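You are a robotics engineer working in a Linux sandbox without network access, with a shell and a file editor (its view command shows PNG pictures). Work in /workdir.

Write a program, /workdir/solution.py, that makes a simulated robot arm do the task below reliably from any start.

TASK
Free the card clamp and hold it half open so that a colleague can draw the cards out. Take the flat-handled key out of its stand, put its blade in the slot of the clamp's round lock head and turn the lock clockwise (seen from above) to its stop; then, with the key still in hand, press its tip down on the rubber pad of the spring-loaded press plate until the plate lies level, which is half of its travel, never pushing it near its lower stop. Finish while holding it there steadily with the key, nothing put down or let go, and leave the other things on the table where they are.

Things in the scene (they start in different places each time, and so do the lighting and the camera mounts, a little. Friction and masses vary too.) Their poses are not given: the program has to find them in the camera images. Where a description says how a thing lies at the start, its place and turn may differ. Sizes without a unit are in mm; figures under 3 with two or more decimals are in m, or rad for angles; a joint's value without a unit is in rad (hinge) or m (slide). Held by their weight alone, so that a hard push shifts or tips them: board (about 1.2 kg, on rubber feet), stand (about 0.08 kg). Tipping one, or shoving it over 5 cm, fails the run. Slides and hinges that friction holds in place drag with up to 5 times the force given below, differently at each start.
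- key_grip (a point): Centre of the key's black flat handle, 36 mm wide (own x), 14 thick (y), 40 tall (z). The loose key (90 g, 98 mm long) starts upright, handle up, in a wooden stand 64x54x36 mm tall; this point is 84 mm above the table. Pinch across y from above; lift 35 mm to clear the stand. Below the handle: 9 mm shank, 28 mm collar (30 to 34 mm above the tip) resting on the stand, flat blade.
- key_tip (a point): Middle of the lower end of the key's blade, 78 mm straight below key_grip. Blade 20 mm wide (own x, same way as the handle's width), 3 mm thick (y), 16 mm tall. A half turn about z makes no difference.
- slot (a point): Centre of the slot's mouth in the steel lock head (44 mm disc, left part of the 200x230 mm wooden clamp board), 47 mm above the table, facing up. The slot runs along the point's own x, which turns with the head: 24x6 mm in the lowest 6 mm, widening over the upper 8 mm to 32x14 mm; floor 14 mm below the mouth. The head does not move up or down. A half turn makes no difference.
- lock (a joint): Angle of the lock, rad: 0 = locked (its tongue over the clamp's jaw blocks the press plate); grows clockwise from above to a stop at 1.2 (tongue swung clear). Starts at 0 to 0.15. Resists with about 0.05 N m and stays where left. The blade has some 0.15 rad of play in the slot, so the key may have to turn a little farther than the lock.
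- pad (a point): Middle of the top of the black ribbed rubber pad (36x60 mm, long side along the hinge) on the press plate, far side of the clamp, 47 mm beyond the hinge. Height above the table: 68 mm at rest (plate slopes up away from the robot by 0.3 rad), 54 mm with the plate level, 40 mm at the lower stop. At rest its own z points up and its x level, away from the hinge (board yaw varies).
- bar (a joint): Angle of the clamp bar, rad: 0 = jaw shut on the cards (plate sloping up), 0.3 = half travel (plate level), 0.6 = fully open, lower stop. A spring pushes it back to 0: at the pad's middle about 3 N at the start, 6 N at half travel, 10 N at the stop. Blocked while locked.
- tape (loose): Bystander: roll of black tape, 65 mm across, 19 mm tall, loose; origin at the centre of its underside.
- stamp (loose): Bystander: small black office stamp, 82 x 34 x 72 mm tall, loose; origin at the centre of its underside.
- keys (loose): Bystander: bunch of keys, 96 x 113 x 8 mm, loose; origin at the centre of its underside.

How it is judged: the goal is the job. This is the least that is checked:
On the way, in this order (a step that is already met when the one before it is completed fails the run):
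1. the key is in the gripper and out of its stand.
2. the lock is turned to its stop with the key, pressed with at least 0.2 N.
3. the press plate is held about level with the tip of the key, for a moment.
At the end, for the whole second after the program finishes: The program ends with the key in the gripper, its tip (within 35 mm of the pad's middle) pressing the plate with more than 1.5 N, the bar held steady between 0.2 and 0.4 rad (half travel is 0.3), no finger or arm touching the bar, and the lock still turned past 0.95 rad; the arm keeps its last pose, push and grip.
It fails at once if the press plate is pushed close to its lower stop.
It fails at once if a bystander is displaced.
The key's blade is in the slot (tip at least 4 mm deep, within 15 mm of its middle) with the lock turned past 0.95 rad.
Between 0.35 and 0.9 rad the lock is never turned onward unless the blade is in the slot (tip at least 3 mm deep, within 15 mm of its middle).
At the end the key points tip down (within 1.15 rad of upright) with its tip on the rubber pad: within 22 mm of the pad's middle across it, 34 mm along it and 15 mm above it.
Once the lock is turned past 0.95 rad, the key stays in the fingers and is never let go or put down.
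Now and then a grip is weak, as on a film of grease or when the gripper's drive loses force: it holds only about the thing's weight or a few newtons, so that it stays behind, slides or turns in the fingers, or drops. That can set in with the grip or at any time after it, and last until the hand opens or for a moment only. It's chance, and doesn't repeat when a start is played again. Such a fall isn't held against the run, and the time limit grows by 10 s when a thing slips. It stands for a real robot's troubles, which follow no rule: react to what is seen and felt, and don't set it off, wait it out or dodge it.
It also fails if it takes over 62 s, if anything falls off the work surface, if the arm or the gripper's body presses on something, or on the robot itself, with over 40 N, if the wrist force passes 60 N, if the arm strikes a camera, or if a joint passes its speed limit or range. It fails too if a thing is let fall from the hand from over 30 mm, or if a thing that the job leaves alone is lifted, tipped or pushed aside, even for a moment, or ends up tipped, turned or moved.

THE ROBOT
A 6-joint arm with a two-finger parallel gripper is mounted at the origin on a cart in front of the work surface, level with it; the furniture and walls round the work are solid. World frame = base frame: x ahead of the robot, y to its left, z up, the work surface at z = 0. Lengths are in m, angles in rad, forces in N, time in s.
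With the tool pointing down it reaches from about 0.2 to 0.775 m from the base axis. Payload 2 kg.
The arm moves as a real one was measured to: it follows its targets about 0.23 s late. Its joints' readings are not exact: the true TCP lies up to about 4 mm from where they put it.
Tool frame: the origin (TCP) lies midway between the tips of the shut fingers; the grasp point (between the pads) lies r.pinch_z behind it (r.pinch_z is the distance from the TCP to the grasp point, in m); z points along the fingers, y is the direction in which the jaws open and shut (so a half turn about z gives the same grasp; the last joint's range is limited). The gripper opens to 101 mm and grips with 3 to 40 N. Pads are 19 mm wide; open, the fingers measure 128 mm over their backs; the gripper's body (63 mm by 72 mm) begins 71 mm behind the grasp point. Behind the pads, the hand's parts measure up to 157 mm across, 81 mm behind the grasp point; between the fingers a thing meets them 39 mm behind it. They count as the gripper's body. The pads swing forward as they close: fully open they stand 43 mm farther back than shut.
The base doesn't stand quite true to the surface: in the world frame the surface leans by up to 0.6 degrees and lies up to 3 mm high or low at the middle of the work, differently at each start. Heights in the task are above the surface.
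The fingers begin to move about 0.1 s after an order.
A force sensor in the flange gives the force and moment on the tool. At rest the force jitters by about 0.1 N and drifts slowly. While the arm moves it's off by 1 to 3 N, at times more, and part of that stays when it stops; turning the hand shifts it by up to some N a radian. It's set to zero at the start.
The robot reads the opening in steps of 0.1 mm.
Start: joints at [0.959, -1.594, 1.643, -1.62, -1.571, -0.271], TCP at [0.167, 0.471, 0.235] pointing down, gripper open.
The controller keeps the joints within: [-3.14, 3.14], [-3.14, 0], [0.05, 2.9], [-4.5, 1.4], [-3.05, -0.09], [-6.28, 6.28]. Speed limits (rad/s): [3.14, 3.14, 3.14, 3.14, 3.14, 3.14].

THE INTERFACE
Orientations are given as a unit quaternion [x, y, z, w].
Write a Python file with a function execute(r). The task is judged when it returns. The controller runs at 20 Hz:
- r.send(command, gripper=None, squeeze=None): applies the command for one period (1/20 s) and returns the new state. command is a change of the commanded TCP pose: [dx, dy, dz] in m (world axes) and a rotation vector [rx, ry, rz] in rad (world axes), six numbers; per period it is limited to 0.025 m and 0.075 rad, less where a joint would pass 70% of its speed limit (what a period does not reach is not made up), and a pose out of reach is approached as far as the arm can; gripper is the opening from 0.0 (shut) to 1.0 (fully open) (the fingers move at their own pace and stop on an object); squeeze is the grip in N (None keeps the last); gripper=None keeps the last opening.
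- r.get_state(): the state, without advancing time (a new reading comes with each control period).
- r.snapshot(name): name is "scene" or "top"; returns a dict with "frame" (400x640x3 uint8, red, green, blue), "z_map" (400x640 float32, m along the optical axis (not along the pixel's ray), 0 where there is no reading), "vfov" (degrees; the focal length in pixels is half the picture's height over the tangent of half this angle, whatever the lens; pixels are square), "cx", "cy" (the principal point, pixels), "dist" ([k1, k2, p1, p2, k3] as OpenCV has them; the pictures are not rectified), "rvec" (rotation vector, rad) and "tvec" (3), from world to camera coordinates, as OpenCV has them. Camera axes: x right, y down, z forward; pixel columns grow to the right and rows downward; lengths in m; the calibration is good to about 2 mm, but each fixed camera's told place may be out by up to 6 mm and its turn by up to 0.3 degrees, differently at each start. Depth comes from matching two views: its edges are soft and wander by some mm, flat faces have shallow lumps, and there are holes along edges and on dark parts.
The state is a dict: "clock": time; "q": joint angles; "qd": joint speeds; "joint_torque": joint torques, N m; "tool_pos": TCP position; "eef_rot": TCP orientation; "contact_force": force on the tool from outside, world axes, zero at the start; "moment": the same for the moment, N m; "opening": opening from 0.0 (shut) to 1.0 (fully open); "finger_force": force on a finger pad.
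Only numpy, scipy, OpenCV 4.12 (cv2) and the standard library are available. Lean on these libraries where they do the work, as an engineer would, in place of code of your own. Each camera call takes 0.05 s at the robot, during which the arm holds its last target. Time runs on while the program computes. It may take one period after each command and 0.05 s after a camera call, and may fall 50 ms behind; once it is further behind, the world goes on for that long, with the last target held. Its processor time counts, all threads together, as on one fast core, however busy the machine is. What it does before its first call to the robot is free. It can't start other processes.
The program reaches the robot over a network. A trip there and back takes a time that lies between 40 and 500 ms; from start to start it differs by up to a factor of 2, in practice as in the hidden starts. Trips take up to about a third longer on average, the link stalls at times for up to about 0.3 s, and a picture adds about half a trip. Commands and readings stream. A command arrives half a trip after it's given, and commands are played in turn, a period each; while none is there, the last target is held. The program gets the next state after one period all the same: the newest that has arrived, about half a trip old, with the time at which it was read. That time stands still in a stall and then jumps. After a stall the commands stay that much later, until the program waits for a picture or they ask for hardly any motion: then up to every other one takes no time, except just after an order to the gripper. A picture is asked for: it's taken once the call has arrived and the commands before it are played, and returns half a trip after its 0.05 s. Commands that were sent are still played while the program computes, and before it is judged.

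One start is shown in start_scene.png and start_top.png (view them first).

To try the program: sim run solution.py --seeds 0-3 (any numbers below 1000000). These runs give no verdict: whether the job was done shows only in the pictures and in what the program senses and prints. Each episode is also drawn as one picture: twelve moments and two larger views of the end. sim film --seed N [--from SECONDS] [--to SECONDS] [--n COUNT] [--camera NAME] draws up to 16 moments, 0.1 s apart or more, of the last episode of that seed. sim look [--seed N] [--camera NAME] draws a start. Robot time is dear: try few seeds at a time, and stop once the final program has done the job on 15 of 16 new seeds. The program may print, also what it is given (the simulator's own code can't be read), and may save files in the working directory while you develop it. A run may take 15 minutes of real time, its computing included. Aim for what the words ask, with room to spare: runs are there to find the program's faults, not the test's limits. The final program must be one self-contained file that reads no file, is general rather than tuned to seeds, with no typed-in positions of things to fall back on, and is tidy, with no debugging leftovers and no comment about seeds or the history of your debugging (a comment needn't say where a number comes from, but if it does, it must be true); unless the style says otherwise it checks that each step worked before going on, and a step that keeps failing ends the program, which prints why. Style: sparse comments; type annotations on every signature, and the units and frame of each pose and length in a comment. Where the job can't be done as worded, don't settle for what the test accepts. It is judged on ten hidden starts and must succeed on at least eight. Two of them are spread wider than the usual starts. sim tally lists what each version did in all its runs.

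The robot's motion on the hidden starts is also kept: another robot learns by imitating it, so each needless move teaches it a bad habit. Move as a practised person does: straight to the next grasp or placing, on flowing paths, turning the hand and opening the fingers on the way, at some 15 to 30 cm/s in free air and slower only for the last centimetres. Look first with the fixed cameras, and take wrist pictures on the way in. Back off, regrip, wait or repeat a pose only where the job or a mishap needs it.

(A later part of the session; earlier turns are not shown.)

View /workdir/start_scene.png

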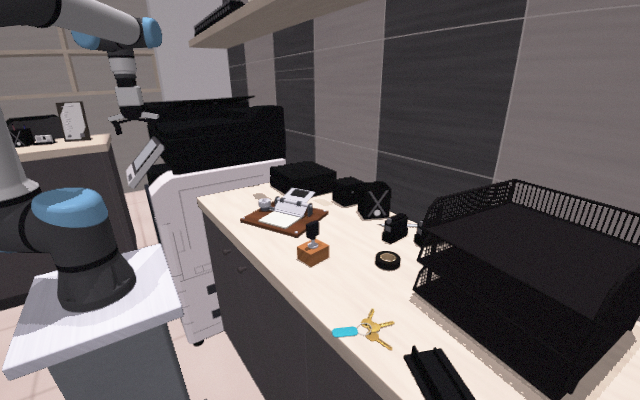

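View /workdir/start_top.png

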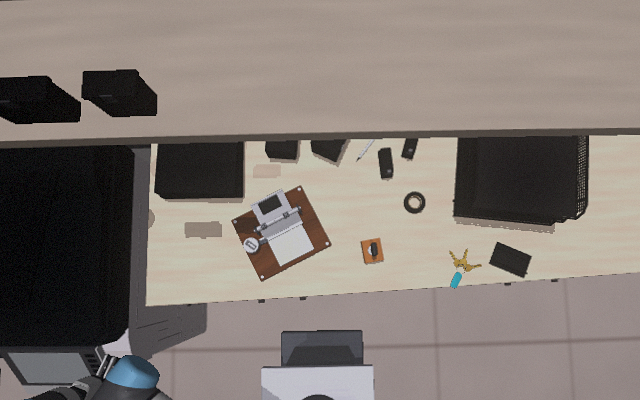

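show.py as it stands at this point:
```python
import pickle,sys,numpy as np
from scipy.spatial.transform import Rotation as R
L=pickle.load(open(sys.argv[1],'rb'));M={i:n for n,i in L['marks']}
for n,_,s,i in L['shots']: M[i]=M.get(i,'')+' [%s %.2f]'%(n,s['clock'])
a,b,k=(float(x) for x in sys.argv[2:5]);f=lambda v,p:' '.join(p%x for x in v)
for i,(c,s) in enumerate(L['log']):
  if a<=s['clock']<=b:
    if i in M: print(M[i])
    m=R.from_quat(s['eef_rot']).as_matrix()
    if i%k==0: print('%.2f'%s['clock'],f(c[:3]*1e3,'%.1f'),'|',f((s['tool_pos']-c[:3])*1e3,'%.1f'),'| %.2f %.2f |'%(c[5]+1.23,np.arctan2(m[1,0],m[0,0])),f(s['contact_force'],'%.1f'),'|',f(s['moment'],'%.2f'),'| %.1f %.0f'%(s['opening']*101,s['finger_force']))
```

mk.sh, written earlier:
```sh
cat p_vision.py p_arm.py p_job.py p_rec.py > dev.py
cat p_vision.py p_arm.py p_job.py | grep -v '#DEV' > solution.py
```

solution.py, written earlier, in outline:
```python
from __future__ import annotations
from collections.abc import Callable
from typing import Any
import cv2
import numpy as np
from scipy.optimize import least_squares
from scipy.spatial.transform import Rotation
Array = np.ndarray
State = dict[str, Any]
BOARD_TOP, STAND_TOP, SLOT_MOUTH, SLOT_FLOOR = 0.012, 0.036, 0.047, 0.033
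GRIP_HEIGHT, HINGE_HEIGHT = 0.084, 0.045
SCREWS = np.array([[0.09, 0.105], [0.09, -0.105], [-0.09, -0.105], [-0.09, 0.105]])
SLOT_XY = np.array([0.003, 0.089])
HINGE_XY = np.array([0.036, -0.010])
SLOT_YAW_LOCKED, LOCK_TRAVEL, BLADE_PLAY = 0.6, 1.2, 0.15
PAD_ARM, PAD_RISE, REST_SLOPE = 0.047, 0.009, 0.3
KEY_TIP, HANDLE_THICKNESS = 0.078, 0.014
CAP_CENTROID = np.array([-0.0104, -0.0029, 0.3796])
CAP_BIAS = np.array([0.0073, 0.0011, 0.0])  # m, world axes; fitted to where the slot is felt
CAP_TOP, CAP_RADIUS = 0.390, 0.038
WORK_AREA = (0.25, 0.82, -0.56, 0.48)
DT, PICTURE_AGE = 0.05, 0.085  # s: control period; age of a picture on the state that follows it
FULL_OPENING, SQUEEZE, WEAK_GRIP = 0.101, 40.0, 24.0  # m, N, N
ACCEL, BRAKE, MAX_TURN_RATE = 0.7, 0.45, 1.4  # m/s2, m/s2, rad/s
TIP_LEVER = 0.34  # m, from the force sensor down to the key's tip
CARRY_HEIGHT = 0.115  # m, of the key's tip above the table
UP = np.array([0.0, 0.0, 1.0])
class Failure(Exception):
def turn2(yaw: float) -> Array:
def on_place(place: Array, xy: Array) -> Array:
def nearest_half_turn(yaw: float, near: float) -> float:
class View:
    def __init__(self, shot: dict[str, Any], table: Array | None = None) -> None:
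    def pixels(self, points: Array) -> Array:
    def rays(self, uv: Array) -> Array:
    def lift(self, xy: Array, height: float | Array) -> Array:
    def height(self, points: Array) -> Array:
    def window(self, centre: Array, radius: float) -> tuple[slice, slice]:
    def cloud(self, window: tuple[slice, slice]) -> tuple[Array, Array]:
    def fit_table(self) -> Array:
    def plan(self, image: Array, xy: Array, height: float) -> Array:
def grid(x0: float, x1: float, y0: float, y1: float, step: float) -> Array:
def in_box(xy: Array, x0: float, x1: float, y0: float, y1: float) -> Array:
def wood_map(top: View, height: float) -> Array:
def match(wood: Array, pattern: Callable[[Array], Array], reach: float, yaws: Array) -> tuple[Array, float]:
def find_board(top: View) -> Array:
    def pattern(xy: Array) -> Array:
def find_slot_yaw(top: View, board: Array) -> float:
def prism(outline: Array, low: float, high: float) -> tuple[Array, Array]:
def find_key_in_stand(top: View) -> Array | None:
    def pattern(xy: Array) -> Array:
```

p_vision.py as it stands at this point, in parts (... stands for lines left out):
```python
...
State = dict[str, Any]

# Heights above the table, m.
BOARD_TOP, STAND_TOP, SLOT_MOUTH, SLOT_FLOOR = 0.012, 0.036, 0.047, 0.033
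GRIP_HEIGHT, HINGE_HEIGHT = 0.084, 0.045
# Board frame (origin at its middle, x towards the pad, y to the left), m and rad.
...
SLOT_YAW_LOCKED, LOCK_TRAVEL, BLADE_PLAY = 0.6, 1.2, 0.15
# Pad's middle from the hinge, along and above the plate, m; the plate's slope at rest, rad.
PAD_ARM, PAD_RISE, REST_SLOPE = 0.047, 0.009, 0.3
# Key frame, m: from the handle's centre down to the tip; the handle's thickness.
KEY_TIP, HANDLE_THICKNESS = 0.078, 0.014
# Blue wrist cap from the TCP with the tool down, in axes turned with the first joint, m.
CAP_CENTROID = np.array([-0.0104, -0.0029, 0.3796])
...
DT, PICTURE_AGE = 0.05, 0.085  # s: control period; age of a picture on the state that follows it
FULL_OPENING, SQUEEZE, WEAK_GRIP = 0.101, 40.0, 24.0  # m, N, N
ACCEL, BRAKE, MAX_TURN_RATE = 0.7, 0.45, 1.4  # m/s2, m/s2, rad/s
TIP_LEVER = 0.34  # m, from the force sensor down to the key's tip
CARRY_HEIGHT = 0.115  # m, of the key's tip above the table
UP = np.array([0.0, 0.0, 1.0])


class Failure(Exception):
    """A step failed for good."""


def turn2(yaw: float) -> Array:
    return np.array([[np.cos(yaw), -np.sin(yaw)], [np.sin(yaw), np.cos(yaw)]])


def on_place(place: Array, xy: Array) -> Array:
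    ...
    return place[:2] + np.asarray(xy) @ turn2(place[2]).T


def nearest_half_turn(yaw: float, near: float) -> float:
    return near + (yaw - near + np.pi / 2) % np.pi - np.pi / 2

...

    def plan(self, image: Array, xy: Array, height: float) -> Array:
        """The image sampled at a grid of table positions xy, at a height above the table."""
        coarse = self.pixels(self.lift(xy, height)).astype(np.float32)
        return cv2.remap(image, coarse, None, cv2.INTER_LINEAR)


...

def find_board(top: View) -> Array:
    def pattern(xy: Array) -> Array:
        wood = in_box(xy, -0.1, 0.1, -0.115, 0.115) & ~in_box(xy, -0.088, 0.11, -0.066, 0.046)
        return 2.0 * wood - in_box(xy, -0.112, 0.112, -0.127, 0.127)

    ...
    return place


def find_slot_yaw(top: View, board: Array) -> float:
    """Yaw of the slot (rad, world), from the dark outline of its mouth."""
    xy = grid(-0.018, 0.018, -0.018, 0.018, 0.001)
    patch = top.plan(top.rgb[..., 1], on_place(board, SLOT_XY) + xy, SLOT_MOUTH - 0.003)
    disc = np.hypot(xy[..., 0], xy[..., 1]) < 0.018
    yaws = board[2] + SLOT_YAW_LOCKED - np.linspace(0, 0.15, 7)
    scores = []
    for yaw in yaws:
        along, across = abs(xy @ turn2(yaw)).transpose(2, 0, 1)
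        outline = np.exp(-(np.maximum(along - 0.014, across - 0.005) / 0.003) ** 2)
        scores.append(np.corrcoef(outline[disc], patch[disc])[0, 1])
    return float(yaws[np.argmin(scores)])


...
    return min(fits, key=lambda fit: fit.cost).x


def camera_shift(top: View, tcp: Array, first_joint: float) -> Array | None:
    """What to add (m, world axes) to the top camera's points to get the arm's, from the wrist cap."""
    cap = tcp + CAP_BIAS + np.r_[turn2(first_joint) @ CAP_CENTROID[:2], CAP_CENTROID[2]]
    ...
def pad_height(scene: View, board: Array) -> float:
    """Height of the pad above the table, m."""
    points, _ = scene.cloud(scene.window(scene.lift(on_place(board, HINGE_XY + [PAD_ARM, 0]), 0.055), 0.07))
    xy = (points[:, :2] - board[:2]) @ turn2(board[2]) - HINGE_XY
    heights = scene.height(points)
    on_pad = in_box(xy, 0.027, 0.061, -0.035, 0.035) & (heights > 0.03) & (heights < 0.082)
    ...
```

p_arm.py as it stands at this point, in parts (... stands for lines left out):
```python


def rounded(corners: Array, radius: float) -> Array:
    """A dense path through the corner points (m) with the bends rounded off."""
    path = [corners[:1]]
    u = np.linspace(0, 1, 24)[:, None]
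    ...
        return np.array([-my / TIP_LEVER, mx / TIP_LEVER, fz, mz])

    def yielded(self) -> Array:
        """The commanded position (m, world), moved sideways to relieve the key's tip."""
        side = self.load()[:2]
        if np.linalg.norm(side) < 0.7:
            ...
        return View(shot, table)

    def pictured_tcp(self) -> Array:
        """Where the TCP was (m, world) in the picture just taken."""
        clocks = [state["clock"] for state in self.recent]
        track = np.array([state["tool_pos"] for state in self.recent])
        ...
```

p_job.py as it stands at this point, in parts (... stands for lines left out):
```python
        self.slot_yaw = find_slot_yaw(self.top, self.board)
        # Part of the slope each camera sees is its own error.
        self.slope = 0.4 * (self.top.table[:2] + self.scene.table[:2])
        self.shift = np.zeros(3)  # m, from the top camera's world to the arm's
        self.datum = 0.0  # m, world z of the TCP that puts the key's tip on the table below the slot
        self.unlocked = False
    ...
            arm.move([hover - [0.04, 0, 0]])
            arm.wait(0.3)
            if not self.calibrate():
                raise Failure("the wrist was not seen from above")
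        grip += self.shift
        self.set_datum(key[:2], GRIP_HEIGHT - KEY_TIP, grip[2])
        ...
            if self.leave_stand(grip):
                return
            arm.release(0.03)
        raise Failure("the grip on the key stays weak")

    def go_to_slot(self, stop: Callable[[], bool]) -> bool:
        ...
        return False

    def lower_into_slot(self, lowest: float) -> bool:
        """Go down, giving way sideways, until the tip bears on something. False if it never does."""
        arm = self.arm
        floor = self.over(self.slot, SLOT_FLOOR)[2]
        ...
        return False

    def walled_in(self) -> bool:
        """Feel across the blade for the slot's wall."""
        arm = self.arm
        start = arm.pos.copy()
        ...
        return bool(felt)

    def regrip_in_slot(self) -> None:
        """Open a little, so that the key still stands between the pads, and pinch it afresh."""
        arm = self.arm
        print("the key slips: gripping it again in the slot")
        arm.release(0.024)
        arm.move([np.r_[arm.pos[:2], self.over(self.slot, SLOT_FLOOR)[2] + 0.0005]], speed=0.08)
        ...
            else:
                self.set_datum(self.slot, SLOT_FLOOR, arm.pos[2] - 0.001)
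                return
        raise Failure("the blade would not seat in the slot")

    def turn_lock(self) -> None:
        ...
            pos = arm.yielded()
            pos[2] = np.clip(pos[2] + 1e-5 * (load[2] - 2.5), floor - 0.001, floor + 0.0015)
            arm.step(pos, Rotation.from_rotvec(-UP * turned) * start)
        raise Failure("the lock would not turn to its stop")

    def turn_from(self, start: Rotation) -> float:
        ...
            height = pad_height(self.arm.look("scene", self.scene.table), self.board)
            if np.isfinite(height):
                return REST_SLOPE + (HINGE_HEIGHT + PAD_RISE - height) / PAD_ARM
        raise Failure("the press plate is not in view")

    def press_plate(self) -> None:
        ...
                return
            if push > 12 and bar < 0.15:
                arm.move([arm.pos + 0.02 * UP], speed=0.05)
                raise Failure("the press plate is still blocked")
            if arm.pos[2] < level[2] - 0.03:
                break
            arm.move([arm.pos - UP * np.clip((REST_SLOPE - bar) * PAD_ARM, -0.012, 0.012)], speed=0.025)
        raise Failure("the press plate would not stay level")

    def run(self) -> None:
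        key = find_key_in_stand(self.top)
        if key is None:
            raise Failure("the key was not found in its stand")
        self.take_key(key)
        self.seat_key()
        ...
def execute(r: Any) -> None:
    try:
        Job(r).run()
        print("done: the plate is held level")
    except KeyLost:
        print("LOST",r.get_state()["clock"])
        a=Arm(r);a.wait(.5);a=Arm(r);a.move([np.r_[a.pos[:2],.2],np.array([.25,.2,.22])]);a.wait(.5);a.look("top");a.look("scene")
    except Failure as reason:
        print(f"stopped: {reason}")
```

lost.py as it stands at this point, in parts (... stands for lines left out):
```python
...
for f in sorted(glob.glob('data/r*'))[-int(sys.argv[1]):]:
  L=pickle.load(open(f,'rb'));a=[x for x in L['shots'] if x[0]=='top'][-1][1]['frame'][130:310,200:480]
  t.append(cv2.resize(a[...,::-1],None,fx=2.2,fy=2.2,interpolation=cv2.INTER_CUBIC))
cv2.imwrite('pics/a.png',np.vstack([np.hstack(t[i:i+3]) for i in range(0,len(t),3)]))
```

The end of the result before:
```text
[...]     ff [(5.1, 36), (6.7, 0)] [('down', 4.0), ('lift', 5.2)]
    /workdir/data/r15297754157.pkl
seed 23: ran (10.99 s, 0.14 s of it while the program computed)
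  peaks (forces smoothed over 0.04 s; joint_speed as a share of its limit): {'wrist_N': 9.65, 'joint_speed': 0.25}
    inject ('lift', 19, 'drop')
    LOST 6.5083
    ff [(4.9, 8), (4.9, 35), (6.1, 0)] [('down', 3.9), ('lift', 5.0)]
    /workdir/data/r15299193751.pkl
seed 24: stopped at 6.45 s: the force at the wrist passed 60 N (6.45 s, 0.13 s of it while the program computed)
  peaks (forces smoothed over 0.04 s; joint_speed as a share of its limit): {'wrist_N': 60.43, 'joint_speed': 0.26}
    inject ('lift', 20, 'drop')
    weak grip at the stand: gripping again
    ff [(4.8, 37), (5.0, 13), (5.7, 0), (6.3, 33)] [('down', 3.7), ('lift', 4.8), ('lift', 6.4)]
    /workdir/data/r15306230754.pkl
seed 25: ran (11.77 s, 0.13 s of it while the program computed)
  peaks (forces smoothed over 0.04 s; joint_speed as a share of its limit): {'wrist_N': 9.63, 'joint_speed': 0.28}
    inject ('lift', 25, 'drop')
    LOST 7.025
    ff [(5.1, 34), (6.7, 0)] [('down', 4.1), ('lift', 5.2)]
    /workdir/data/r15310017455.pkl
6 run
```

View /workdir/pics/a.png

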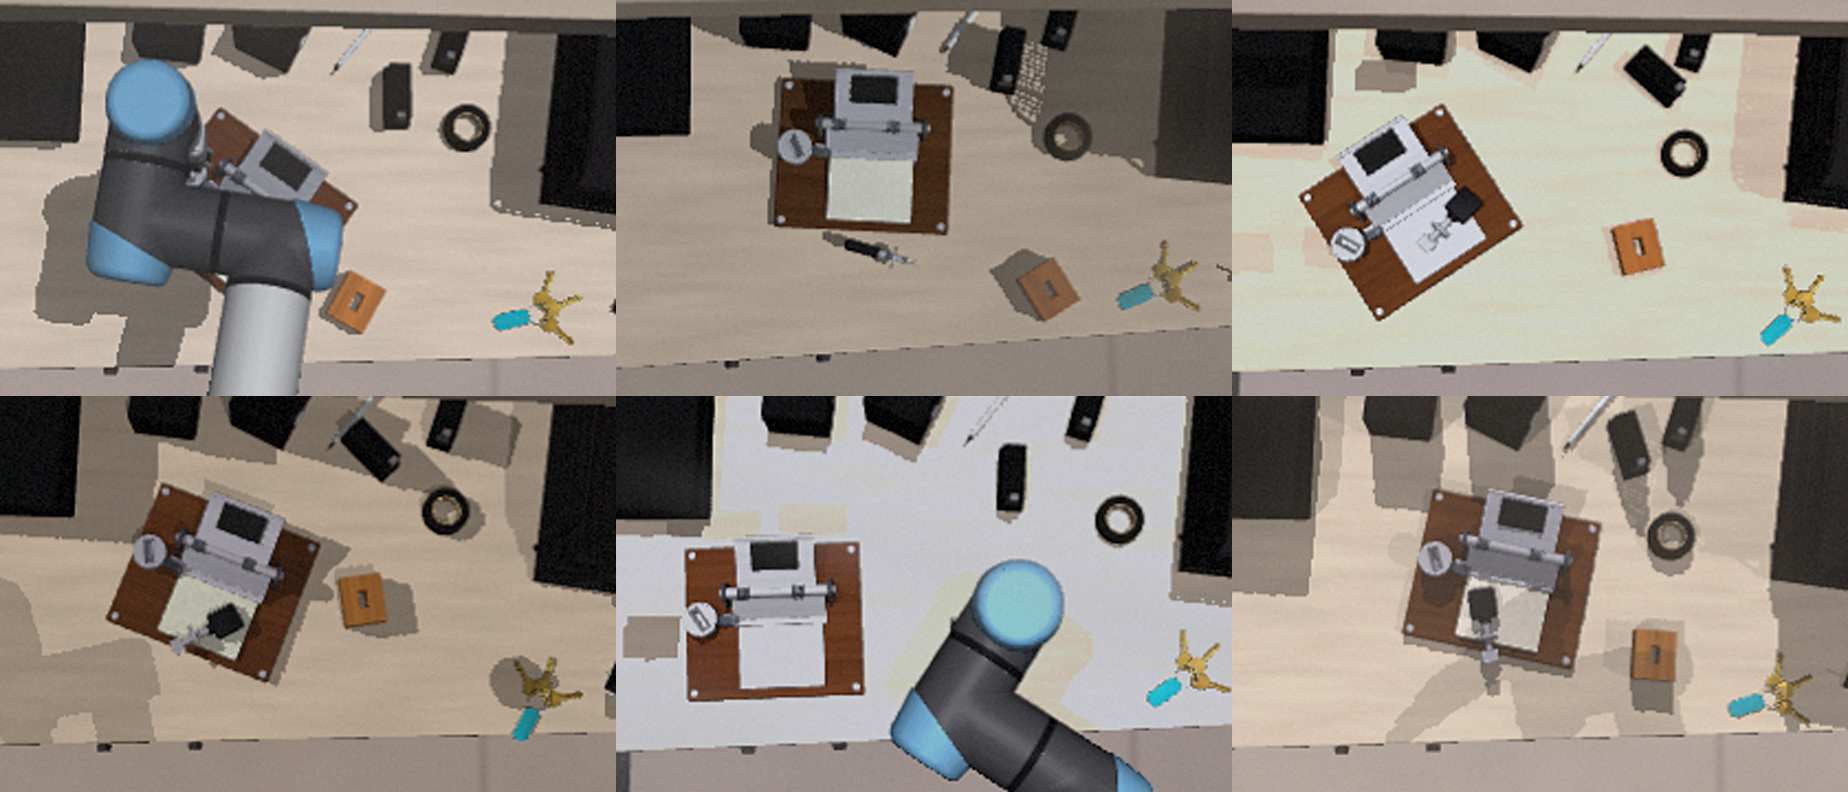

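```bash
cd /workdir; python3 show.py data/r15295330263.pkl 6.3 8 1; python3 show.py data/r15306230754.pkl 4.7 8 2; sim film --seed 21 --from 6.3 --to 7.3 --n 8
```

```text
6.33 596.7 54.9 157.9 | -37.3 -52.9 23.8 | -0.05 -0.10 | -0.5 -1.1 -0.4 | 0.07 -0.04 0.04 | 13.0 37
6.38 598.6 57.4 150.8 | -31.3 -44.7 29.3 | -0.05 -0.08 | -0.8 0.5 -1.2 | 0.10 -0.06 0.05 | 13.0 37
6.43 599.7 58.8 144.4 | -25.2 -36.4 33.0 | -0.05 -0.07 | -0.7 0.4 -1.2 | 0.12 -0.06 0.04 | 13.0 37
6.48 600.2 59.6 139.0 | -19.6 -28.5 34.6 | -0.05 -0.06 | 1.2 -0.9 0.3 | 0.14 -0.08 0.04 | 13.0 37
6.53 600.5 59.9 134.6 | -14.6 -21.5 34.0 | -0.05 -0.06 | 1.6 -1.8 0.1 | 0.15 -0.08 0.04 | 13.0 37
6.58 600.6 60.1 131.4 | -10.6 -15.7 31.7 | -0.05 -0.05 | 1.9 1.0 -0.4 | 0.01 -0.05 0.03 | 14.4 0
6.63 600.6 60.1 129.3 | -7.5 -11.2 28.0 | -0.05 -0.05 | 0.5 -0.0 -1.1 | 0.21 -0.07 0.04 | 18.0 0
6.68 600.6 60.1 128.2 | -5.2 -7.8 23.3 | -0.05 -0.05 | 0.0 -0.9 0.7 | 0.11 -0.01 0.04 | 18.1 0
6.73 600.6 60.1 128.2 | -3.5 -5.3 18.1 | -0.05 -0.05 | -0.3 -0.9 -0.4 | 0.11 -0.02 0.04 | 18.1 0
insert [top 6.91]
6.96 600.9 59.9 126.5 | -0.8 -0.5 5.4 | -0.05 -0.05 | 0.5 0.8 12.6 | 0.47 -0.17 0.03 | 8.1 10
7.01 601.2 59.6 124.7 | 0.1 -0.1 7.2 | -0.05 -0.05 | -0.3 -0.4 23.3 | 0.05 0.19 0.03 | 1.9 12
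7.06 601.4 59.3 123.0 | 0.4 0.3 8.8 | -0.05 -0.05 | -1.0 -0.8 26.7 | 0.15 0.38 0.04 | 0.7 14
7.11 601.7 59.1 121.3 | 0.5 0.7 10.3 | -0.05 -0.05 | -1.5 -0.6 32.3 | 0.20 0.56 0.04 | 0.7 17
7.16 601.7 59.0 121.2 | 1.0 0.7 10.2 | -0.05 -0.05 | -1.4 -0.2 40.3 | 0.26 0.76 0.01 | 0.7 20
7.21 601.7 59.0 121.2 | 1.6 0.5 9.9 | -0.05 -0.05 | -2.6 0.4 49.3 | 0.33 0.95 0.02 | 0.7 25
4.75 489.7 -158.3 69.3 | 0.0 -0.1 0.6 | -0.09 -0.09 | 0.1 1.6 4.9 | 0.18 0.31 -0.03 | 13.0 37
lift
4.85 489.7 -158.3 71.0 | 0.2 -0.1 -1.2 | -0.09 -0.09 | -0.7 2.1 7.2 | 0.32 0.57 -0.03 | 13.0 37
4.95 489.7 -158.3 79.8 | 0.2 -0.1 -10.1 | -0.09 -0.09 | 1.3 1.2 1.3 | -0.06 -0.04 -0.03 | 13.7 13
5.05 489.7 -158.3 74.6 | -0.1 0.0 -4.4 | -0.09 -0.09 | 0.8 1.6 -0.3 | 0.00 -0.01 -0.05 | 13.9 7
5.15 489.7 -158.3 70.9 | -0.1 0.1 3.5 | -0.09 -0.09 | 1.0 1.3 -0.4 | 0.02 -0.01 -0.04 | 13.9 6
5.25 489.7 -158.3 69.3 | 0.2 -0.1 7.2 | -0.09 -0.09 | 0.9 1.8 0.4 | 0.00 0.04 -0.05 | 13.9 6
5.35 489.7 -158.3 69.3 | 0.1 -0.1 5.0 | -0.09 -0.09 | 2.2 1.5 0.3 | -0.07 -0.00 -0.05 | 13.9 6
5.45 489.7 -158.3 69.3 | 0.0 -0.1 2.6 | -0.09 -0.09 | 0.9 1.8 0.5 | -0.10 -0.01 -0.06 | 13.9 7
5.55 489.7 -158.3 69.3 | 0.0 -0.1 1.2 | -0.09 -0.09 | 0.7 1.3 0.5 | -0.10 0.00 -0.05 | 13.9 7
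5.65 489.7 -158.3 69.3 | 0.0 -0.1 0.6 | -0.09 -0.09 | 1.0 1.7 0.2 | -0.00 0.01 -0.06 | 15.0 0
5.75 489.7 -158.3 69.3 | -0.0 0.0 0.2 | -0.09 -0.09 | 0.9 1.0 0.3 | 0.00 -0.00 -0.05 | 27.3 0
5.85 489.7 -158.3 71.0 | -0.0 -0.0 -1.7 | -0.09 -0.09 | 1.2 1.3 -0.1 | 0.01 -0.01 -0.03 | 29.9 0
5.95 489.7 -158.3 79.8 | -0.0 0.0 -10.5 | -0.09 -0.09 | 1.0 1.2 0.0 | 0.01 -0.01 -0.04 | 29.9 0
6.05 489.7 -158.3 85.1 | -0.1 0.0 -15.0 | -0.09 -0.09 | 1.3 1.5 -0.4 | 0.00 -0.02 -0.04 | 22.8 0
6.15 489.7 -158.3 75.4 | -0.1 0.1 -1.0 | -0.09 -0.09 | 0.6 0.5 -1.0 | 0.01 -0.01 -0.03 | 18.1 0
6.25 489.7 -158.3 70.2 | 0.2 -0.1 9.1 | -0.09 -0.09 | 1.2 1.0 0.8 | -0.00 -0.01 -0.03 | 18.1 0
6.35 489.7 -158.3 69.3 | 0.5 -0.4 9.6 | -0.09 -0.09 | -7.0 3.8 30.1 | 1.27 2.54 -0.03 | 13.0 33
picture: /workdir/pics/part_0_21.png
```

```bash
cd /workdir; python3 - <<'E'
def rep(s,a,b):
    assert s.count(a)==1,(s.count(a),a);return s.replace(a,b)
s=open('p_vision.py').read()
s=rep(s,"BOARD_TOP, STAND_TOP, SLOT_MOUTH, SLOT_FLOOR = 0.012, 0.036, 0.047, 0.033","BOARD_TOP, CARDS_TOP, STAND_TOP, SLOT_MOUTH, SLOT_FLOOR = 0.012, 0.018, 0.036, 0.047, 0.033")
s=rep(s,"SLOT_XY =","BOARD_BOX, CARDS_BOX = (-0.1, 0.1, -0.115, 0.115), (-0.088, 0.0, -0.066, 0.046)\nSLOT_XY =")
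s=rep(s,"in_box(xy, -0.1, 0.1, -0.115, 0.115) & ~in_box(xy, -0.088, 0.11, -0.066, 0.046)","in_box(xy, *BOARD_BOX) & ~in_box(xy, CARDS_BOX[0], 0.11, *CARDS_BOX[2:])")
s=rep(s,'''down to the tip; the handle's thickness.
KEY_TIP, HANDLE_THICKNESS = 0.078, 0.014''','''to the tip, to the collar and to where it is pinched.
KEY_TIP, KEY_COLLAR, KEY_PINCH = 0.078, 0.046, 0.003
HANDLE_WIDTH, HANDLE_THICKNESS, COLLAR_RADIUS = 0.036, 0.014, 0.014''')
s=rep(s,"TIP_LEVER = 0.34  # m, from the force sensor down to the key's tip","SENSOR_TO_TCP = 0.28  # m, along the tool\nBUMP = 18.0  # N, upward force that ends any move")
s=rep(s,"coarse = self","uv = self");s=rep(s,"image, coarse,","image, uv,")
s=rep(s,'''def nearest_half_turn''','''def from_place(place: Array, xy: Array) -> Array:
    return (xy - place[:2]) @ turn2(place[2])


def nearest_half_turn''')
s=rep(s,"(points[:, :2] - board[:2]) @ turn2(board[2]) - HINGE_XY","from_place(board, points[:, :2]) - HINGE_XY")
s=rep(s,'''def camera_shift(''','''def find_fallen_key(before: View, now: View, board: Array) -> tuple[Array, float] | None:
    """Place of a handle that was not there before (yaw towards the tip), and its top's height, m."""
    pad = before.lift(on_place(board, HINGE_XY + [PAD_ARM, 0]), 0.068)
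    black = np.median(before.rgb[before.window(pad, 0.01)].reshape(-1, 3), 0)
    off_now, off_before = (np.linalg.norm(view.rgb - black, axis=2) for view in (now, before))
    fresh = cv2.morphologyEx(np.uint8((off_now < 28) & (off_before > off_now + 18)), cv2.MORPH_OPEN, np.ones((3, 3)))
    _, labels, stats, centres = cv2.connectedComponentsWithStats(fresh)
    rise = np.where(np.minimum(before.depth, now.depth) > 0, before.depth - now.depth, 0)
    rise = cv2.GaussianBlur(np.clip(rise, -0.03, 0.03), (0, 0), 1.0)
    for label in np.argsort(-stats[:, cv2.CC_STAT_AREA]):
        blob = (labels == label) & (now.depth > 0)
        if not 35 < stats[label, cv2.CC_STAT_AREA] < 320 or blob.sum() < 10 or np.median(rise[blob]) < 0.005:
            continue
        centre = now.eye + now.rays(centres[label])[0] * np.median(now.depth[blob])
        height = float(now.height(centre))
        if not (0 < height < 0.14 and in_box(centre[:2], *WORK_AREA)):
            continue
        # The shank and collar stand out of the old picture, in height and in colour.
        yaws = np.arange(0, 2 * np.pi, 0.03)
        shank = np.c_[np.linspace(0.028, 0.07, 15), np.zeros(15)]
        collar = np.c_[np.full(9, KEY_COLLAR), np.linspace(-0.012, 0.012, 9)]
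        xy = np.array([on_place(np.r_[centre[:2], yaw], np.vstack([shank, collar])) for yaw in yaws])
        change = np.minimum(np.linalg.norm(now.rgb - before.rgb, axis=2), 80)
        scores = now.plan(rise + change / 8000, xy, height).mean(1)
        weights = (scores - 0.8 * scores.max()).clip(0) * (np.cos(yaws - yaws[scores.argmax()]) > 0.8)
        return np.r_[centre[:2], np.angle(weights @ np.exp(1j * yaws))], height
    return None


def surface_height(board: Array, xy: Array) -> float:
    """Height above the table (m) of what a thing lies on at a table position."""
    own = from_place(board, xy)
    return CARDS_TOP if in_box(own, *CARDS_BOX) else BOARD_TOP if in_box(own, *BOARD_BOX) else 0.0


def camera_shift(''')
open('p_vision.py','w').write(s)
E
cat > p_arm.py <<'E'

# ---------------------------------------------------------------- moving

def tool_down(yaw: float) -> Rotation:
    return Rotation.from_euler("xz", [np.pi, yaw])


def yaw_of(rot: Rotation) -> float:
    x, y, _ = rot.apply([1.0, 0.0, 0.0])
    return float(np.arctan2(y, x))


def frame(y_axis: Array, z_axis: Array) -> Rotation:
    return Rotation.from_matrix(np.c_[np.cross(y_axis, z_axis), y_axis, z_axis])


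def rounded(corners: Array, radius: float) -> Array:
    """A dense path through the corner points (m) with the bends rounded off."""
    path = [corners[:1]]
    u = np.linspace(0, 1, 24)[:, None]
    for i in range(1, len(corners) - 1):
        ends = []
        for j in (i - 1, i + 1):
            leg = corners[j] - corners[i]
            share = 1.0 if j in (0, len(corners) - 1) else 0.5
            ends.append(corners[i] + leg * min(share, radius / (np.linalg.norm(leg) + 1e-9)))
        path.append((1 - u) ** 2 * ends[0] + 2 * u * (1 - u) * corners[i] + u ** 2 * ends[1])
    return np.vstack(path + [corners[-1:]])


class Arm:
    """The commanded pose (pos in m and rot, world frame) and the newest readings.

    The pose is the TCP's. While the key is held askew it is the pose the TCP would have in the
    usual grip, and the true TCP lies at hold_pos (m) and hold_rot in that frame.
    """

    def __init__(self, robot: Any) -> None:
        self.robot = robot
        self.state: State = robot.get_state()
        self.recent = [self.state]
        self.pos = np.array(self.state["tool_pos"])
        self.rot = Rotation.from_quat(self.state["eef_rot"])
        self.hold_pos, self.hold_rot = np.zeros(3), Rotation.identity()
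        self.tip: float = KEY_TIP - KEY_PINCH - robot.pinch_z  # m, along the pose's z to the key's tip
        self.opening: float | None = None
        self.zero = np.zeros(4)

    def tcp(self) -> tuple[Array, Rotation]:
        return self.pos + self.rot.apply(self.hold_pos), self.rot * self.hold_rot

    def steer_by(self, pos: Array, rot: Rotation) -> None:
        """From now on command the hand-fixed frame that is at this pose (m, world)."""
        tcp_pos, tcp_rot = self.tcp()
        self.pos, self.rot = pos, rot
        self.hold_pos, self.hold_rot = rot.inv().apply(tcp_pos - pos), rot.inv() * tcp_rot

    def askew(self) -> bool:
        return bool(self.hold_rot.magnitude() > 0.1)

    def note(self, state: State) -> None:
        rot = Rotation.from_quat(state["eef_rot"]) * self.hold_rot.inv()
        self.state = dict(state, tool_pos=state["tool_pos"] - rot.apply(self.hold_pos), eef_rot=rot.as_quat())
        self.recent = self.recent[-19:] + [self.state]

    def step(self, pos: Array | None = None, rot: Rotation | None = None) -> None:
        old_pos, old_rot = self.tcp()
        self.pos = self.pos if pos is None else np.array(pos)
        self.rot = self.rot if rot is None else rot
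        new_pos, new_rot = self.tcp()
        command = np.r_[new_pos - old_pos, (new_rot * old_rot.inv()).as_rotvec()]
        self.note(self.robot.send(command, gripper=self.opening, squeeze=SQUEEZE))
        self.opening = None

    def wait(self, seconds: float) -> None:
        for _ in range(round(seconds / DT)):
            self.step()

    def move(self, corners: list[Array], rot: Rotation | None = None, speed: float = 0.29,
             turn_span: tuple[float, float] = (0.0, 1.0), turn_rate: float = MAX_TURN_RATE,
             end_speed: float = 0.0, stop: Callable[[], bool] | None = None) -> bool:
        """Flow past the corners (m, world), turning within a share of the way. False if cut short."""
        path = rounded(np.array([self.pos, *corners]), 0.06)
        length = np.r_[0, np.cumsum(np.linalg.norm(np.diff(path, axis=0), axis=1))]
        total, span = max(length[-1], 1e-6), turn_span[1] - turn_span[0]
        start = self.rot
        swing = np.zeros(3) if rot is None else (rot * start.inv()).as_rotvec()
        speed = min(speed, turn_rate * total * span / (1.5 * np.linalg.norm(swing) + 1e-9))
        done = pace = 0.0
        while done < total:
            braking = max(np.sqrt(end_speed ** 2 + 2 * BRAKE * (total - done)) - BRAKE * DT / 2, end_speed, 0.01)
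            pace = min(speed, pace + ACCEL * DT, braking)
            done = min(total, done + pace * DT)
            u = np.clip((done / total - turn_span[0]) / span, 0, 1)
            self.step(np.array([np.interp(done, length, axis) for axis in path.T]),
                      Rotation.from_rotvec(swing * u * u * (3 - 2 * u)) * start)
            if self.state["contact_force"][2] > BUMP and self.pos[2] < self.state["tool_pos"][2]:
                self.back_off()
                return False
            if stop is not None and stop():
                return False
        return True

    def back_off(self) -> None:
        """Take back the part of the command that the arm has not followed yet."""
        target = self.state["tool_pos"] + 0.002 * UP
        for left in range(int(np.linalg.norm(target - self.pos) / 0.02) + 1, 0, -1):
            self.step(self.pos + (target - self.pos) / left)

    def look(self, camera: str, table: Array | None = None) -> View:
        shot = self.robot.snapshot(camera)
        self.note(self.robot.get_state())
        return View(shot, table)

    def pictured_tcp(self) -> Array:
        """Where the TCP was (m, world) in the picture just taken."""
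        clocks = [state["clock"] for state in self.recent]
        track = np.array([state["tool_pos"] for state in self.recent])
        return np.array([np.interp(clocks[-1] - PICTURE_AGE, clocks, axis) for axis in track.T])

    def stalled(self) -> bool:
        return self.recent[-1]["clock"] == self.recent[-2]["clock"]

    def tare(self) -> None:
        moment = np.median([state["moment"] for state in self.recent[-3:]], 0)
        self.zero = np.r_[moment, np.median([state["contact_force"][2] for state in self.recent])]

    def load(self, count: int = 1) -> Array:
        """Force on the key's tip (N, world axes; sideways from the quieter moment) and moment about z (N m)."""
        readings = [np.r_[state["moment"], state["contact_force"][2]] for state in self.recent[-count:]]
        mx, my, mz, fz = np.mean(readings, 0) - self.zero
        x, y, z = self.rot.apply(self.hold_rot.apply(SENSOR_TO_TCP * UP) - self.hold_pos + self.tip * UP)
        return np.array([(my + x * fz) / z, (y * fz - mx) / z, fz, mz])

    def yielded(self) -> Array:
        """The commanded position (m, world), moved sideways to relieve the key's tip."""
        side = self.load()[:2]
        if np.linalg.norm(side) < (1.5 if self.askew() else 0.7):
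            return self.pos.copy()
        return self.pos + np.r_[0.4 * (self.state["tool_pos"][:2] + 0.0002 * side - self.pos[:2]), 0]

    def gap(self) -> float:
        return self.state["opening"] * FULL_OPENING

    def set_gap(self, gap: float) -> None:
        self.opening = gap / FULL_OPENING

    def weak(self) -> bool:
        return all(state["finger_force"] < WEAK_GRIP for state in self.recent[-2:])

    def empty(self) -> bool:
        return self.gap() < 0.6 * HANDLE_THICKNESS

    def pinch(self) -> None:
        """Close the fingers, timed to meet the key as the arm comes to rest."""
        lead = 0.0008 + 0.15 * max(self.gap() - HANDLE_THICKNESS, 0)
        for _ in range(10):
            if np.linalg.norm(self.state["tool_pos"] - self.pos) < lead:
                break
            self.step()
        self.set_gap(0.0)
        for _ in range(30):
            self.step()
            if self.empty():
                raise KeyLost
            if all(state["finger_force"] > WEAK_GRIP for state in self.recent[-2:]):
                break

    def release(self, gap: float) -> None:
        self.set_gap(gap)
        for _ in range(20):
            self.step()
            if self.gap() > gap - 0.002:
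                break
E
cat > p_job.py <<'E'


# ---------------------------------------------------------------- the job

class Job:
    """Table positions xy are in m, as the top camera tells them; TCP positions in m, world frame."""

    def __init__(self, robot: Any) -> None:
        self.arm = Arm(robot)
        self.top = self.arm.look("top")
        self.scene = self.arm.look("scene")
        self.board = find_board(self.top)
        self.slot = on_place(self.board, SLOT_XY)
        self.lock = find_lock_angle(self.top, self.board)
        self.unlocked = False
        # Part of the slope that each camera sees is its own error.
        self.slope = 0.4 * (self.top.table[:2] + self.scene.table[:2])
        self.shift = np.zeros(3)  # m, from the top camera's world to the arm's
        self.datum = 0.0  # m, world z of the TCP that would put the key's tip on the table below the slot

    def over(self, xy: Array, tip_height: float) -> Array:
        """TCP position that puts the key's tip over a table position, at a height above the table."""
        return np.r_[xy + self.shift[:2], self.datum + self.slope @ (xy - self.slot) + tip_height]

    def set_datum(self, xy: Array, tip_height: float, tcp_z: float) -> None:
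        self.datum += tcp_z - self.over(xy, tip_height)[2]

    def slot_yaw(self) -> float:
        return self.board[2] + SLOT_YAW_LOCKED - self.lock

    def check_held(self) -> None:
        if self.arm.empty():
            raise KeyLost

    def calibrate(self) -> bool:
        top = self.arm.look("top", self.top.table)
        shift = camera_shift(top, self.arm.pictured_tcp(), self.arm.state["q"][0])
        if shift is None or np.linalg.norm(shift) > 0.03:
            return False
        self.shift = shift
        print("shift",shift.round(4)) #DEV
        return True

    # ---- fetching the key

    def take_from_stand(self, key: Array) -> None:
        arm = self.arm
        here = yaw_of(arm.rot)
        yaw = nearest_half_turn(key[2], (here + 2 * nearest_half_turn(self.slot_yaw(), here)) / 3)
        grip = self.top.lift(key[:2], GRIP_HEIGHT - KEY_TIP + arm.tip)
        hover = grip + 0.063 * UP
        hover[0] = min(hover[0], 0.615)  # farther out the shelf hides the wrist from the top camera
        arm.set_gap(0.042)
        arm.move([hover + 0.045 * UP, hover], tool_down(yaw), turn_span=(0, 0.9))
        if not self.calibrate():
            arm.move([hover - [0.04, 0, 0]])
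            arm.wait(0.3)
            if not self.calibrate():
                raise Failure("the wrist was not seen from above")
        grip += self.shift
        self.set_datum(key[:2], GRIP_HEIGHT - KEY_TIP, grip[2])
        mark("down") #DEV
        aside = np.linalg.norm(arm.pos[:2] - grip[:2]) > 0.016
        if not arm.move([grip + (0.06 if aside else 0.043) * UP, grip], speed=0.15):
            raise KeyLost

        def slips_at_stand() -> bool:
            offset = arm.state["tool_pos"] - grip
            return bool(arm.weak() and np.linalg.norm(offset[:2]) < 0.004 and offset[2] < 0.025)

        for _ in range(5):
            arm.pinch()
            mark("lift") #DEV
            if self.carry_to_slot(slips_at_stand) or not slips_at_stand():
                return
            print("the grip is weak: gripping again at the stand")
            arm.back_off()
            arm.move([grip], tool_down(yaw), speed=0.04)
            arm.wait(0.2)
            arm.release(0.028)
            arm.move([grip], speed=0.04)
        raise Failure("the grip on the key stays weak")

    def carry_to_slot(self, stop: Callable[[], bool]) -> bool:
        arm = self.arm
        high = self.over(self.slot, CARRY_HEIGHT)
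        arrived = arm.move([np.r_[arm.pos[:2], high[2]], high, self.over(self.slot, SLOT_MOUTH + 0.014)],
                           tool_down(nearest_half_turn(self.slot_yaw(), yaw_of(arm.rot))),
                           turn_span=(0.2, 0.85), stop=lambda: arm.empty() or stop())
        self.check_held()
        if arrived:
            self.calibrate()
        return arrived

    def recover_key(self) -> None:
        """Clear the view, find the key and take it again."""
        arm = self.arm
        print("the key is lost: looking for it")
        arm.back_off()
        arm.steer_by(*arm.tcp())
        arm.set_gap(0.056)
        arm.move([np.r_[arm.pos[:2], 0.22], LOOKOUT], tool_down(yaw_of(arm.rot)), turn_span=(0.15, 1), turn_rate=0.8)
        arm.wait(0.3)
        top = arm.look("top", self.top.table)
        upright = find_key_in_stand(top)
        if upright is not None:
            self.take_from_stand(upright)
            return
        fallen = find_fallen_key(self.top, top, self.board)
        print("fallen",fallen) #DEV
        if fallen is None:
            raise Failure("the key was dropped and cannot be seen")
        key, height = fallen
        if height > 0.085 and np.linalg.norm(key[:2] - self.slot) < 0.06:
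            self.take_from_slot()
        else:
            self.take_lying(key, height)

    def take_from_slot(self) -> None:
        arm = self.arm
        grip = self.over(self.slot, SLOT_FLOOR + 0.001)
        arm.set_gap(FULL_OPENING)  # the key leans
        yaw = nearest_half_turn(self.slot_yaw(), yaw_of(arm.rot))
        if not arm.move([np.r_[grip[:2], arm.pos[2]], grip], tool_down(yaw), speed=0.2, turn_span=(0, 0.7)):
            raise KeyLost
        arm.tare()
        arm.pinch()

    def take_lying(self, key: Array, height: float) -> None:
        """Pinch the handle with the hand leaning over it at 45 degrees, then stand the key up."""
        arm = self.arm
        ahead = np.r_[turn2(key[2])[:, 0], 0]
        under_end, under_collar = (surface_height(self.board, on_place(key, [x, 0])) for x in (-0.017, KEY_COLLAR))
        on_edge = height - under_end > 0.028
        if height - under_end > 0.045:
            raise Failure("the key lies where the fingers cannot take it")
        end = under_end + (HANDLE_WIDTH if on_edge else HANDLE_THICKNESS) / 2
        rise = (under_collar + COLLAR_RADIUS - end) / (KEY_COLLAR + 0.017)
        axis = (ahead + rise * UP) / np.hypot(1, rise)
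        centre = self.over(key[:2], end + 0.017 * rise - arm.tip)
        fingers = (ahead - UP) / np.sqrt(2)
        jaws = np.cross(UP, ahead)
        rot = min((frame(side, fingers) for side in (jaws, -jaws)), key=lambda to: (to * arm.rot.inv()).magnitude())
        grip = centre + 0.008 * ahead + 0.003 * fingers
        grip[2] = max(grip[2], self.over(key[:2], max(under_end, surface_height(self.board, key[:2])) + 0.007 - arm.tip)[2])
        mark("lying") #DEV
        if not (arm.move([grip - 0.05 * fingers + 0.09 * UP, grip + 0.03 * UP], rot, turn_span=(0, 0.85), turn_rate=1.0)
                and arm.move([grip], speed=0.04)):
            raise KeyLost
        arm.wait(0.2)
        arm.pinch()
        print("pinched",arm.gap(),arm.state["contact_force"].round(1),(arm.state["tool_pos"]-grip).round(4)) #DEV
        thickness = jaws if arm.gap() < 0.025 else np.cross(axis, jaws)
        arm.steer_by(centre + (KEY_TIP - arm.tip) * axis, frame(thickness, axis))

        # Of the two ways round, take the one that leans the hand towards the robot and its right.
        goal = self.slot_yaw() if not self.unlocked else self.board[2] + np.pi / 2
        rot = min((tool_down(goal + half) for half in (0, np.pi)),
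                  key=lambda to: (to * arm.hold_rot).apply(UP) @ [-0.5, -0.87, 0])
        high = self.over(self.slot, CARRY_HEIGHT)
        mark("raise") #DEV
        arm.move([np.r_[arm.pos[:2], high[2]]], Rotation.from_rotvec(jaws * np.pi / 4) * arm.rot,
                 turn_span=(0.2, 1), turn_rate=1.0, stop=arm.empty)
        self.check_held()
        arm.move([high + 0.03 * UP, high], rot, turn_rate=1.0, stop=arm.empty)
        self.check_held()
        if not self.unlocked:
            arm.move([self.over(self.slot, SLOT_MOUTH + 0.014)], speed=0.1)
            arm.wait(0.3)

    # ---- the lock

    def lower_into_slot(self) -> bool:
        """Go down, giving way sideways, until the tip bears on something. False if it never does."""
        arm = self.arm
        floor = self.over(self.slot, SLOT_FLOOR)[2]
        for _ in range(120):
            self.check_held()
            load = arm.load()
            side = np.linalg.norm(load[:2])
            if (load[2] > 3.5 + 1.2 * side and arm.load(2)[2] > 2.5) or load[2] > 14:
                arm.step(np.r_[arm.pos[:2], arm.state["tool_pos"][2] - 0.0002])
                return True
            if arm.state["tool_pos"][2] < floor + (0.002 if arm.weak() else -0.006):
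                break
            speed = np.clip(3 * (arm.pos[2] - floor), 0.007, 0.028) * np.clip(1.2 - side / 5, 0, 1)
            arm.step(arm.yielded() - UP * (0 if arm.stalled() else speed * DT))
        return False

    def walled_in(self) -> bool:
        """Feel across the blade for the slot's wall."""
        arm = self.arm
        start = arm.pos.copy()
        free = arm.move([start + 0.0008 * UP + 0.008 * arm.rot.apply([0, 1, 0])], speed=0.012,
                        stop=lambda: np.linalg.norm(arm.load()[:2]) > 3.5 + max(arm.load()[2], 0) / 2)
        arm.move([start], speed=0.03)
        return not free

    def regrip_in_slot(self) -> None:
        """Open a little, so that the key still stands between the pads, and pinch it afresh."""
        arm = self.arm
        print("the key slips: gripping it again in the slot")
        arm.release(arm.gap() + 0.01)
        arm.move([np.r_[arm.pos[:2], self.over(self.slot, SLOT_FLOOR + 0.001)[2]]], speed=0.08)
        arm.pinch()

    def seat_key(self) -> None:
        arm = self.arm
        mark("insert") #DEV
        self.check_held()
        mouth, floor = self.over(self.slot, SLOT_MOUTH + 0.007), self.over(self.slot, SLOT_FLOOR)
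        if arm.pos[2] > mouth[2]:
            arm.move([mouth], speed=0.035, end_speed=0.028, stop=arm.empty)
            arm.tare()
        # m, tool frame: where to try next if the blade lands beside the slot.
        tries = [(0, 0.007), (0, -0.007), (0.008, 0), (-0.008, 0), (0, 0.014), (0, -0.014)]
        for _ in range(9):
            bears = self.lower_into_slot()
            if bears and arm.pos[2] > floor[2] + 0.006:
                # It may only have caught on the funnel: let it centre itself and go on.
                for _ in range(8):
                    arm.step(arm.yielded())
                bears = self.lower_into_slot()
            high = arm.pos[2] > floor[2] + 0.006
            print("seat",bears,arm.rot.inv().apply((arm.pos-floor)*1e3).round(1),arm.load().round(1)) #DEV
            if bears and high and not self.walled_in():
                if not tries:
                    break
                aside = np.r_[(floor + arm.rot.apply([*tries.pop(0), 0]))[:2], arm.pos[2] + 0.004]
                arm.move([arm.pos + 0.005 * UP, aside], speed=0.05)
            elif not bears or arm.weak() or (high and not arm.askew()):
                self.regrip_in_slot()
            else:
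                self.set_datum(self.slot, SLOT_FLOOR, arm.pos[2] - 0.001)
                return
        raise Failure("the blade would not seat in the slot")

    def turn_lock(self) -> None:
        """Turn clockwise, bearing lightly on the slot's floor, until the stop is felt."""
        arm = self.arm
        mark("turn") #DEV
        start, floor, firm_gap, first = arm.rot, arm.pos[2], arm.gap(), self.lock
        needed = LOCK_TRAVEL + BLADE_PLAY - first
        feeling = not arm.askew()  # a leaning hand's moment readings shift as it swings round
        turned = rate = 0.0
        drags, regrips = [0.05], 0

        def ease_back(angle: float) -> None:
            for part in np.linspace(turned, angle, int(abs(turned - angle) / 0.07) + 2)[1:]:
                arm.step(rot=Rotation.from_rotvec(-UP * part) * start)

        for _ in range(240):
            self.check_held()
            load = arm.load(2)
            hand = -(Rotation.from_quat(arm.state["eef_rot"]) * start.inv()).as_rotvec()[2]
            # A key that twists between the 19 mm pads pries them apart.
            twist = max(0.0, arm.gap() - firm_gap - 0.001) / 0.019
            key = hand - twist
            self.lock = float(np.clip(first + key - BLADE_PLAY, self.lock, LOCK_TRAVEL))
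            if arm.weak() and self.lock < 0.65 and regrips < 3:
                ease_back(key)
                regrips, turned, rate = regrips + 1, key, 0.0
                self.regrip_in_slot()
                continue
            if 0.3 < key < needed - 0.2:
                drags.append(load[3])
            at_stop = feeling and key > needed and load[3] > np.median(drags) + 0.1
            if at_stop or key > needed + (0.3 if feeling else 0.12):
                print("turn",at_stop,round(key-needed,3),round(np.median(drags),2),load.round(2),twist,((arm.pos-self.over(self.slot,SLOT_FLOOR))*1e3).round(1)) #DEV
                self.unlocked = True
                ease_back(key - 0.13)  # into the blade's play, so that it comes out freely
                return
            rate = min(rate + 0.25, np.clip(4 * (needed + 0.1 + twist - turned), 0.3, 1.1 if feeling else 0.6))
            turned += 0 if arm.stalled() else rate * DT
            pos = arm.yielded() if feeling else arm.pos.copy()
            pos[2] = np.clip(pos[2] + 1e-5 * (load[2] - 2.5), floor - 0.001, floor + 0.0015)
            arm.step(pos, Rotation.from_rotvec(-UP * turned) * start)
        raise Failure("the lock would not turn to its stop")

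    # ---- the press plate

    def on_pad(self, bar: float) -> Array:
        """TCP position with the key's tip on the pad's middle at a bar angle."""
        out, up = turn2(REST_SLOPE - bar) @ [PAD_ARM, PAD_RISE]
        return self.over(on_place(self.board, HINGE_XY + [out, 0]), HINGE_HEIGHT + up)

    def seen_bar(self) -> float:
        """The bar's angle as the scene camera sees it."""
        for _ in range(3):
            height = pad_height(self.arm.look("scene", self.scene.table), self.board)
            if np.isfinite(height):
                return REST_SLOPE + (HINGE_HEIGHT + PAD_RISE - height) / PAD_ARM
        raise Failure("the press plate is not in view")

    def press_plate(self) -> None:
        arm = self.arm
        mark("out") #DEV
        rest, level = self.on_pad(0), self.on_pad(REST_SLOPE)
        high = rest[2] + 0.04
        along_hinge = tool_down(nearest_half_turn(self.board[2] + np.pi / 2, yaw_of(arm.rot)))
        arm.move([np.r_[arm.pos[:2], high], np.r_[rest[:2], high], rest + 0.014 * UP], along_hinge, speed=0.2,
                 turn_span=(0.25, 0.9), turn_rate=0.8 if arm.askew() else MAX_TURN_RATE, end_speed=0.025, stop=arm.empty)
        self.check_held()
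        arm.tare()
        mark("press") #DEV

        # The travel is counted from where the pad is felt, since the key may have slid in the fingers.
        slid, felt = 0.0, False
        while arm.pos[2] > level[2] + slid + 1e-5 and arm.load(2)[2] < 11:
            self.check_held()
            if not felt and min(arm.load()[2], 2 * arm.load(2)[2] - arm.load()[2]) > 2.2:
                felt = True
                slid = max(0.0, arm.recent[-2]["tool_pos"][2] - rest[2] - 0.0007)
                print("felt",round((arm.recent[-2]["tool_pos"][2] - rest[2])*1e3,1)) #DEV
            left = arm.pos[2] - level[2] - slid
            z = arm.pos[2] - min(left, 0 if arm.stalled() else np.clip(6 * left, 0.008, 0.025) * DT)
            bar = np.clip((rest[2] + slid - z) / PAD_ARM, 0, REST_SLOPE)
            arm.step(np.r_[self.on_pad(bar)[:2], z])

        for _ in range(10):
            arm.wait(0.5)
            self.check_held()
            bar, push = self.seen_bar(), arm.load(4)[2]
            print("bar",round(bar,3),arm.load(4).round(1),round((arm.pos[2]-level[2])*1e3,1),round(arm.gap(),4),round(arm.state["finger_force"])) #DEV
            if abs(bar - REST_SLOPE) < 0.05 and push > 2.5:
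                return
            if push > 12 and bar < 0.15:
                arm.move([arm.pos + 0.02 * UP], speed=0.05)
                raise Failure("the press plate is still blocked")
            if arm.pos[2] < level[2] - 0.03:
                break
            arm.move([arm.pos - UP * np.clip((REST_SLOPE - bar) * PAD_ARM, -0.012, 0.012)], speed=0.025)
        raise Failure("the press plate would not stay level")

    def run(self) -> None:
        key = find_key_in_stand(self.top)
        if key is None:
            raise Failure("the key was not found in its stand")
        for attempt in range(4):
            try:
                if attempt == 0:
                    self.take_from_stand(key)
                else:
                    self.recover_key()
                if not self.unlocked:
                    self.seat_key()
                    self.turn_lock()
                self.press_plate()
                return
            except KeyLost:
                continue
        raise Failure("the key keeps getting away")


def execute(r: Any) -> None:
    try:
        Job(r).run()
        print("done: the plate is held level")
    except Failure as reason:
        print(f"stopped: {reason}")
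E
python3 - <<'E'
def rep(s,a,b):
    assert s.count(a)==1,(s.count(a),a);return s.replace(a,b)
s=open('p_vision.py').read()
s=rep(s,'''    """A step failed for good."""
''','''    """A step failed for good."""


class KeyLost(Exception):
    """The key is not in the fingers."""
''')
s=rep(s,'''def find_slot_yaw(top: View, board: Array) -> float:
    """Yaw of the slot (rad, world), from the dark outline of its mouth."""''','''def find_lock_angle(top: View, board: Array) -> float:
    """The lock's starting angle, from the dark outline of the slot's mouth."""''')
s=rep(s,'''    yaws = board[2] + SLOT_YAW_LOCKED - np.linspace(0, 0.15, 7)
    scores = []
    for yaw in yaws:
        along, across = abs(xy @ turn2(yaw))''','''    angles = np.linspace(0, 0.15, 7)
    scores = []
    for angle in angles:
        along, across = abs(xy @ turn2(board[2] + SLOT_YAW_LOCKED - angle))''')
s=rep(s,"float(yaws[np.argmin(scores)])","float(angles[np.argmin(scores)])")
s=rep(s,"UP = np","LOOKOUT = np.array([0.24, 0.24, 0.22])  # m, world frame: a TCP position that hides nothing from above\nUP = np")
open('p_vision.py','w').write(s)
E
sh mk.sh; cat > t6.py <<'E'
from solution import *
import pickle,glob,sys
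t=[]
for f in sys.argv[1:]:
  L=pickle.load(open(f,'rb'));a=View(L['shots'][0][1]);B=find_board(a)
  for x in L['shots'][2:]:
    if x[0]!='top' or x[2]['tool_pos'][0]>.3: continue
    b=View(x[1],a.table);r=find_fallen_key(a,b,B);print(f,r,find_key_in_stand(b))
    if r: 
      im=b.plan(b.rgb,on_place(r[0],grid(-.06,.1,-.06,.06,.0005)),r[1]);cv2.rectangle(im,(84,80),(156,160),(0,255,0));cv2.line(im,(120,160),(120,276),(255,0,0));t.append(im)
cv2.imwrite('pics/a.png',np.hstack(t)[...,::-1].astype('u1'))
E
python3 t6.py data/r152961* data/r152977* data/r152991* data/r153100*
```

View /workdir/pics/a.png

```text
data/r15296189487.pkl (array([ 0.48327814, -0.02134199, -1.85869378]), 0.031559839418135525) None
data/r15297754157.pkl (array([0.55887638, 0.01660323, 2.44967025]), 0.031286425308181244) None
data/r15299193751.pkl (array([5.06042743e-01, 3.29375242e-04, 2.08811624e+00]), 0.03146495534235075) None
data/r15310017455.pkl (array([ 0.52373366, -0.02491137, -2.9401763 ]), 0.030119750275364357) None
```

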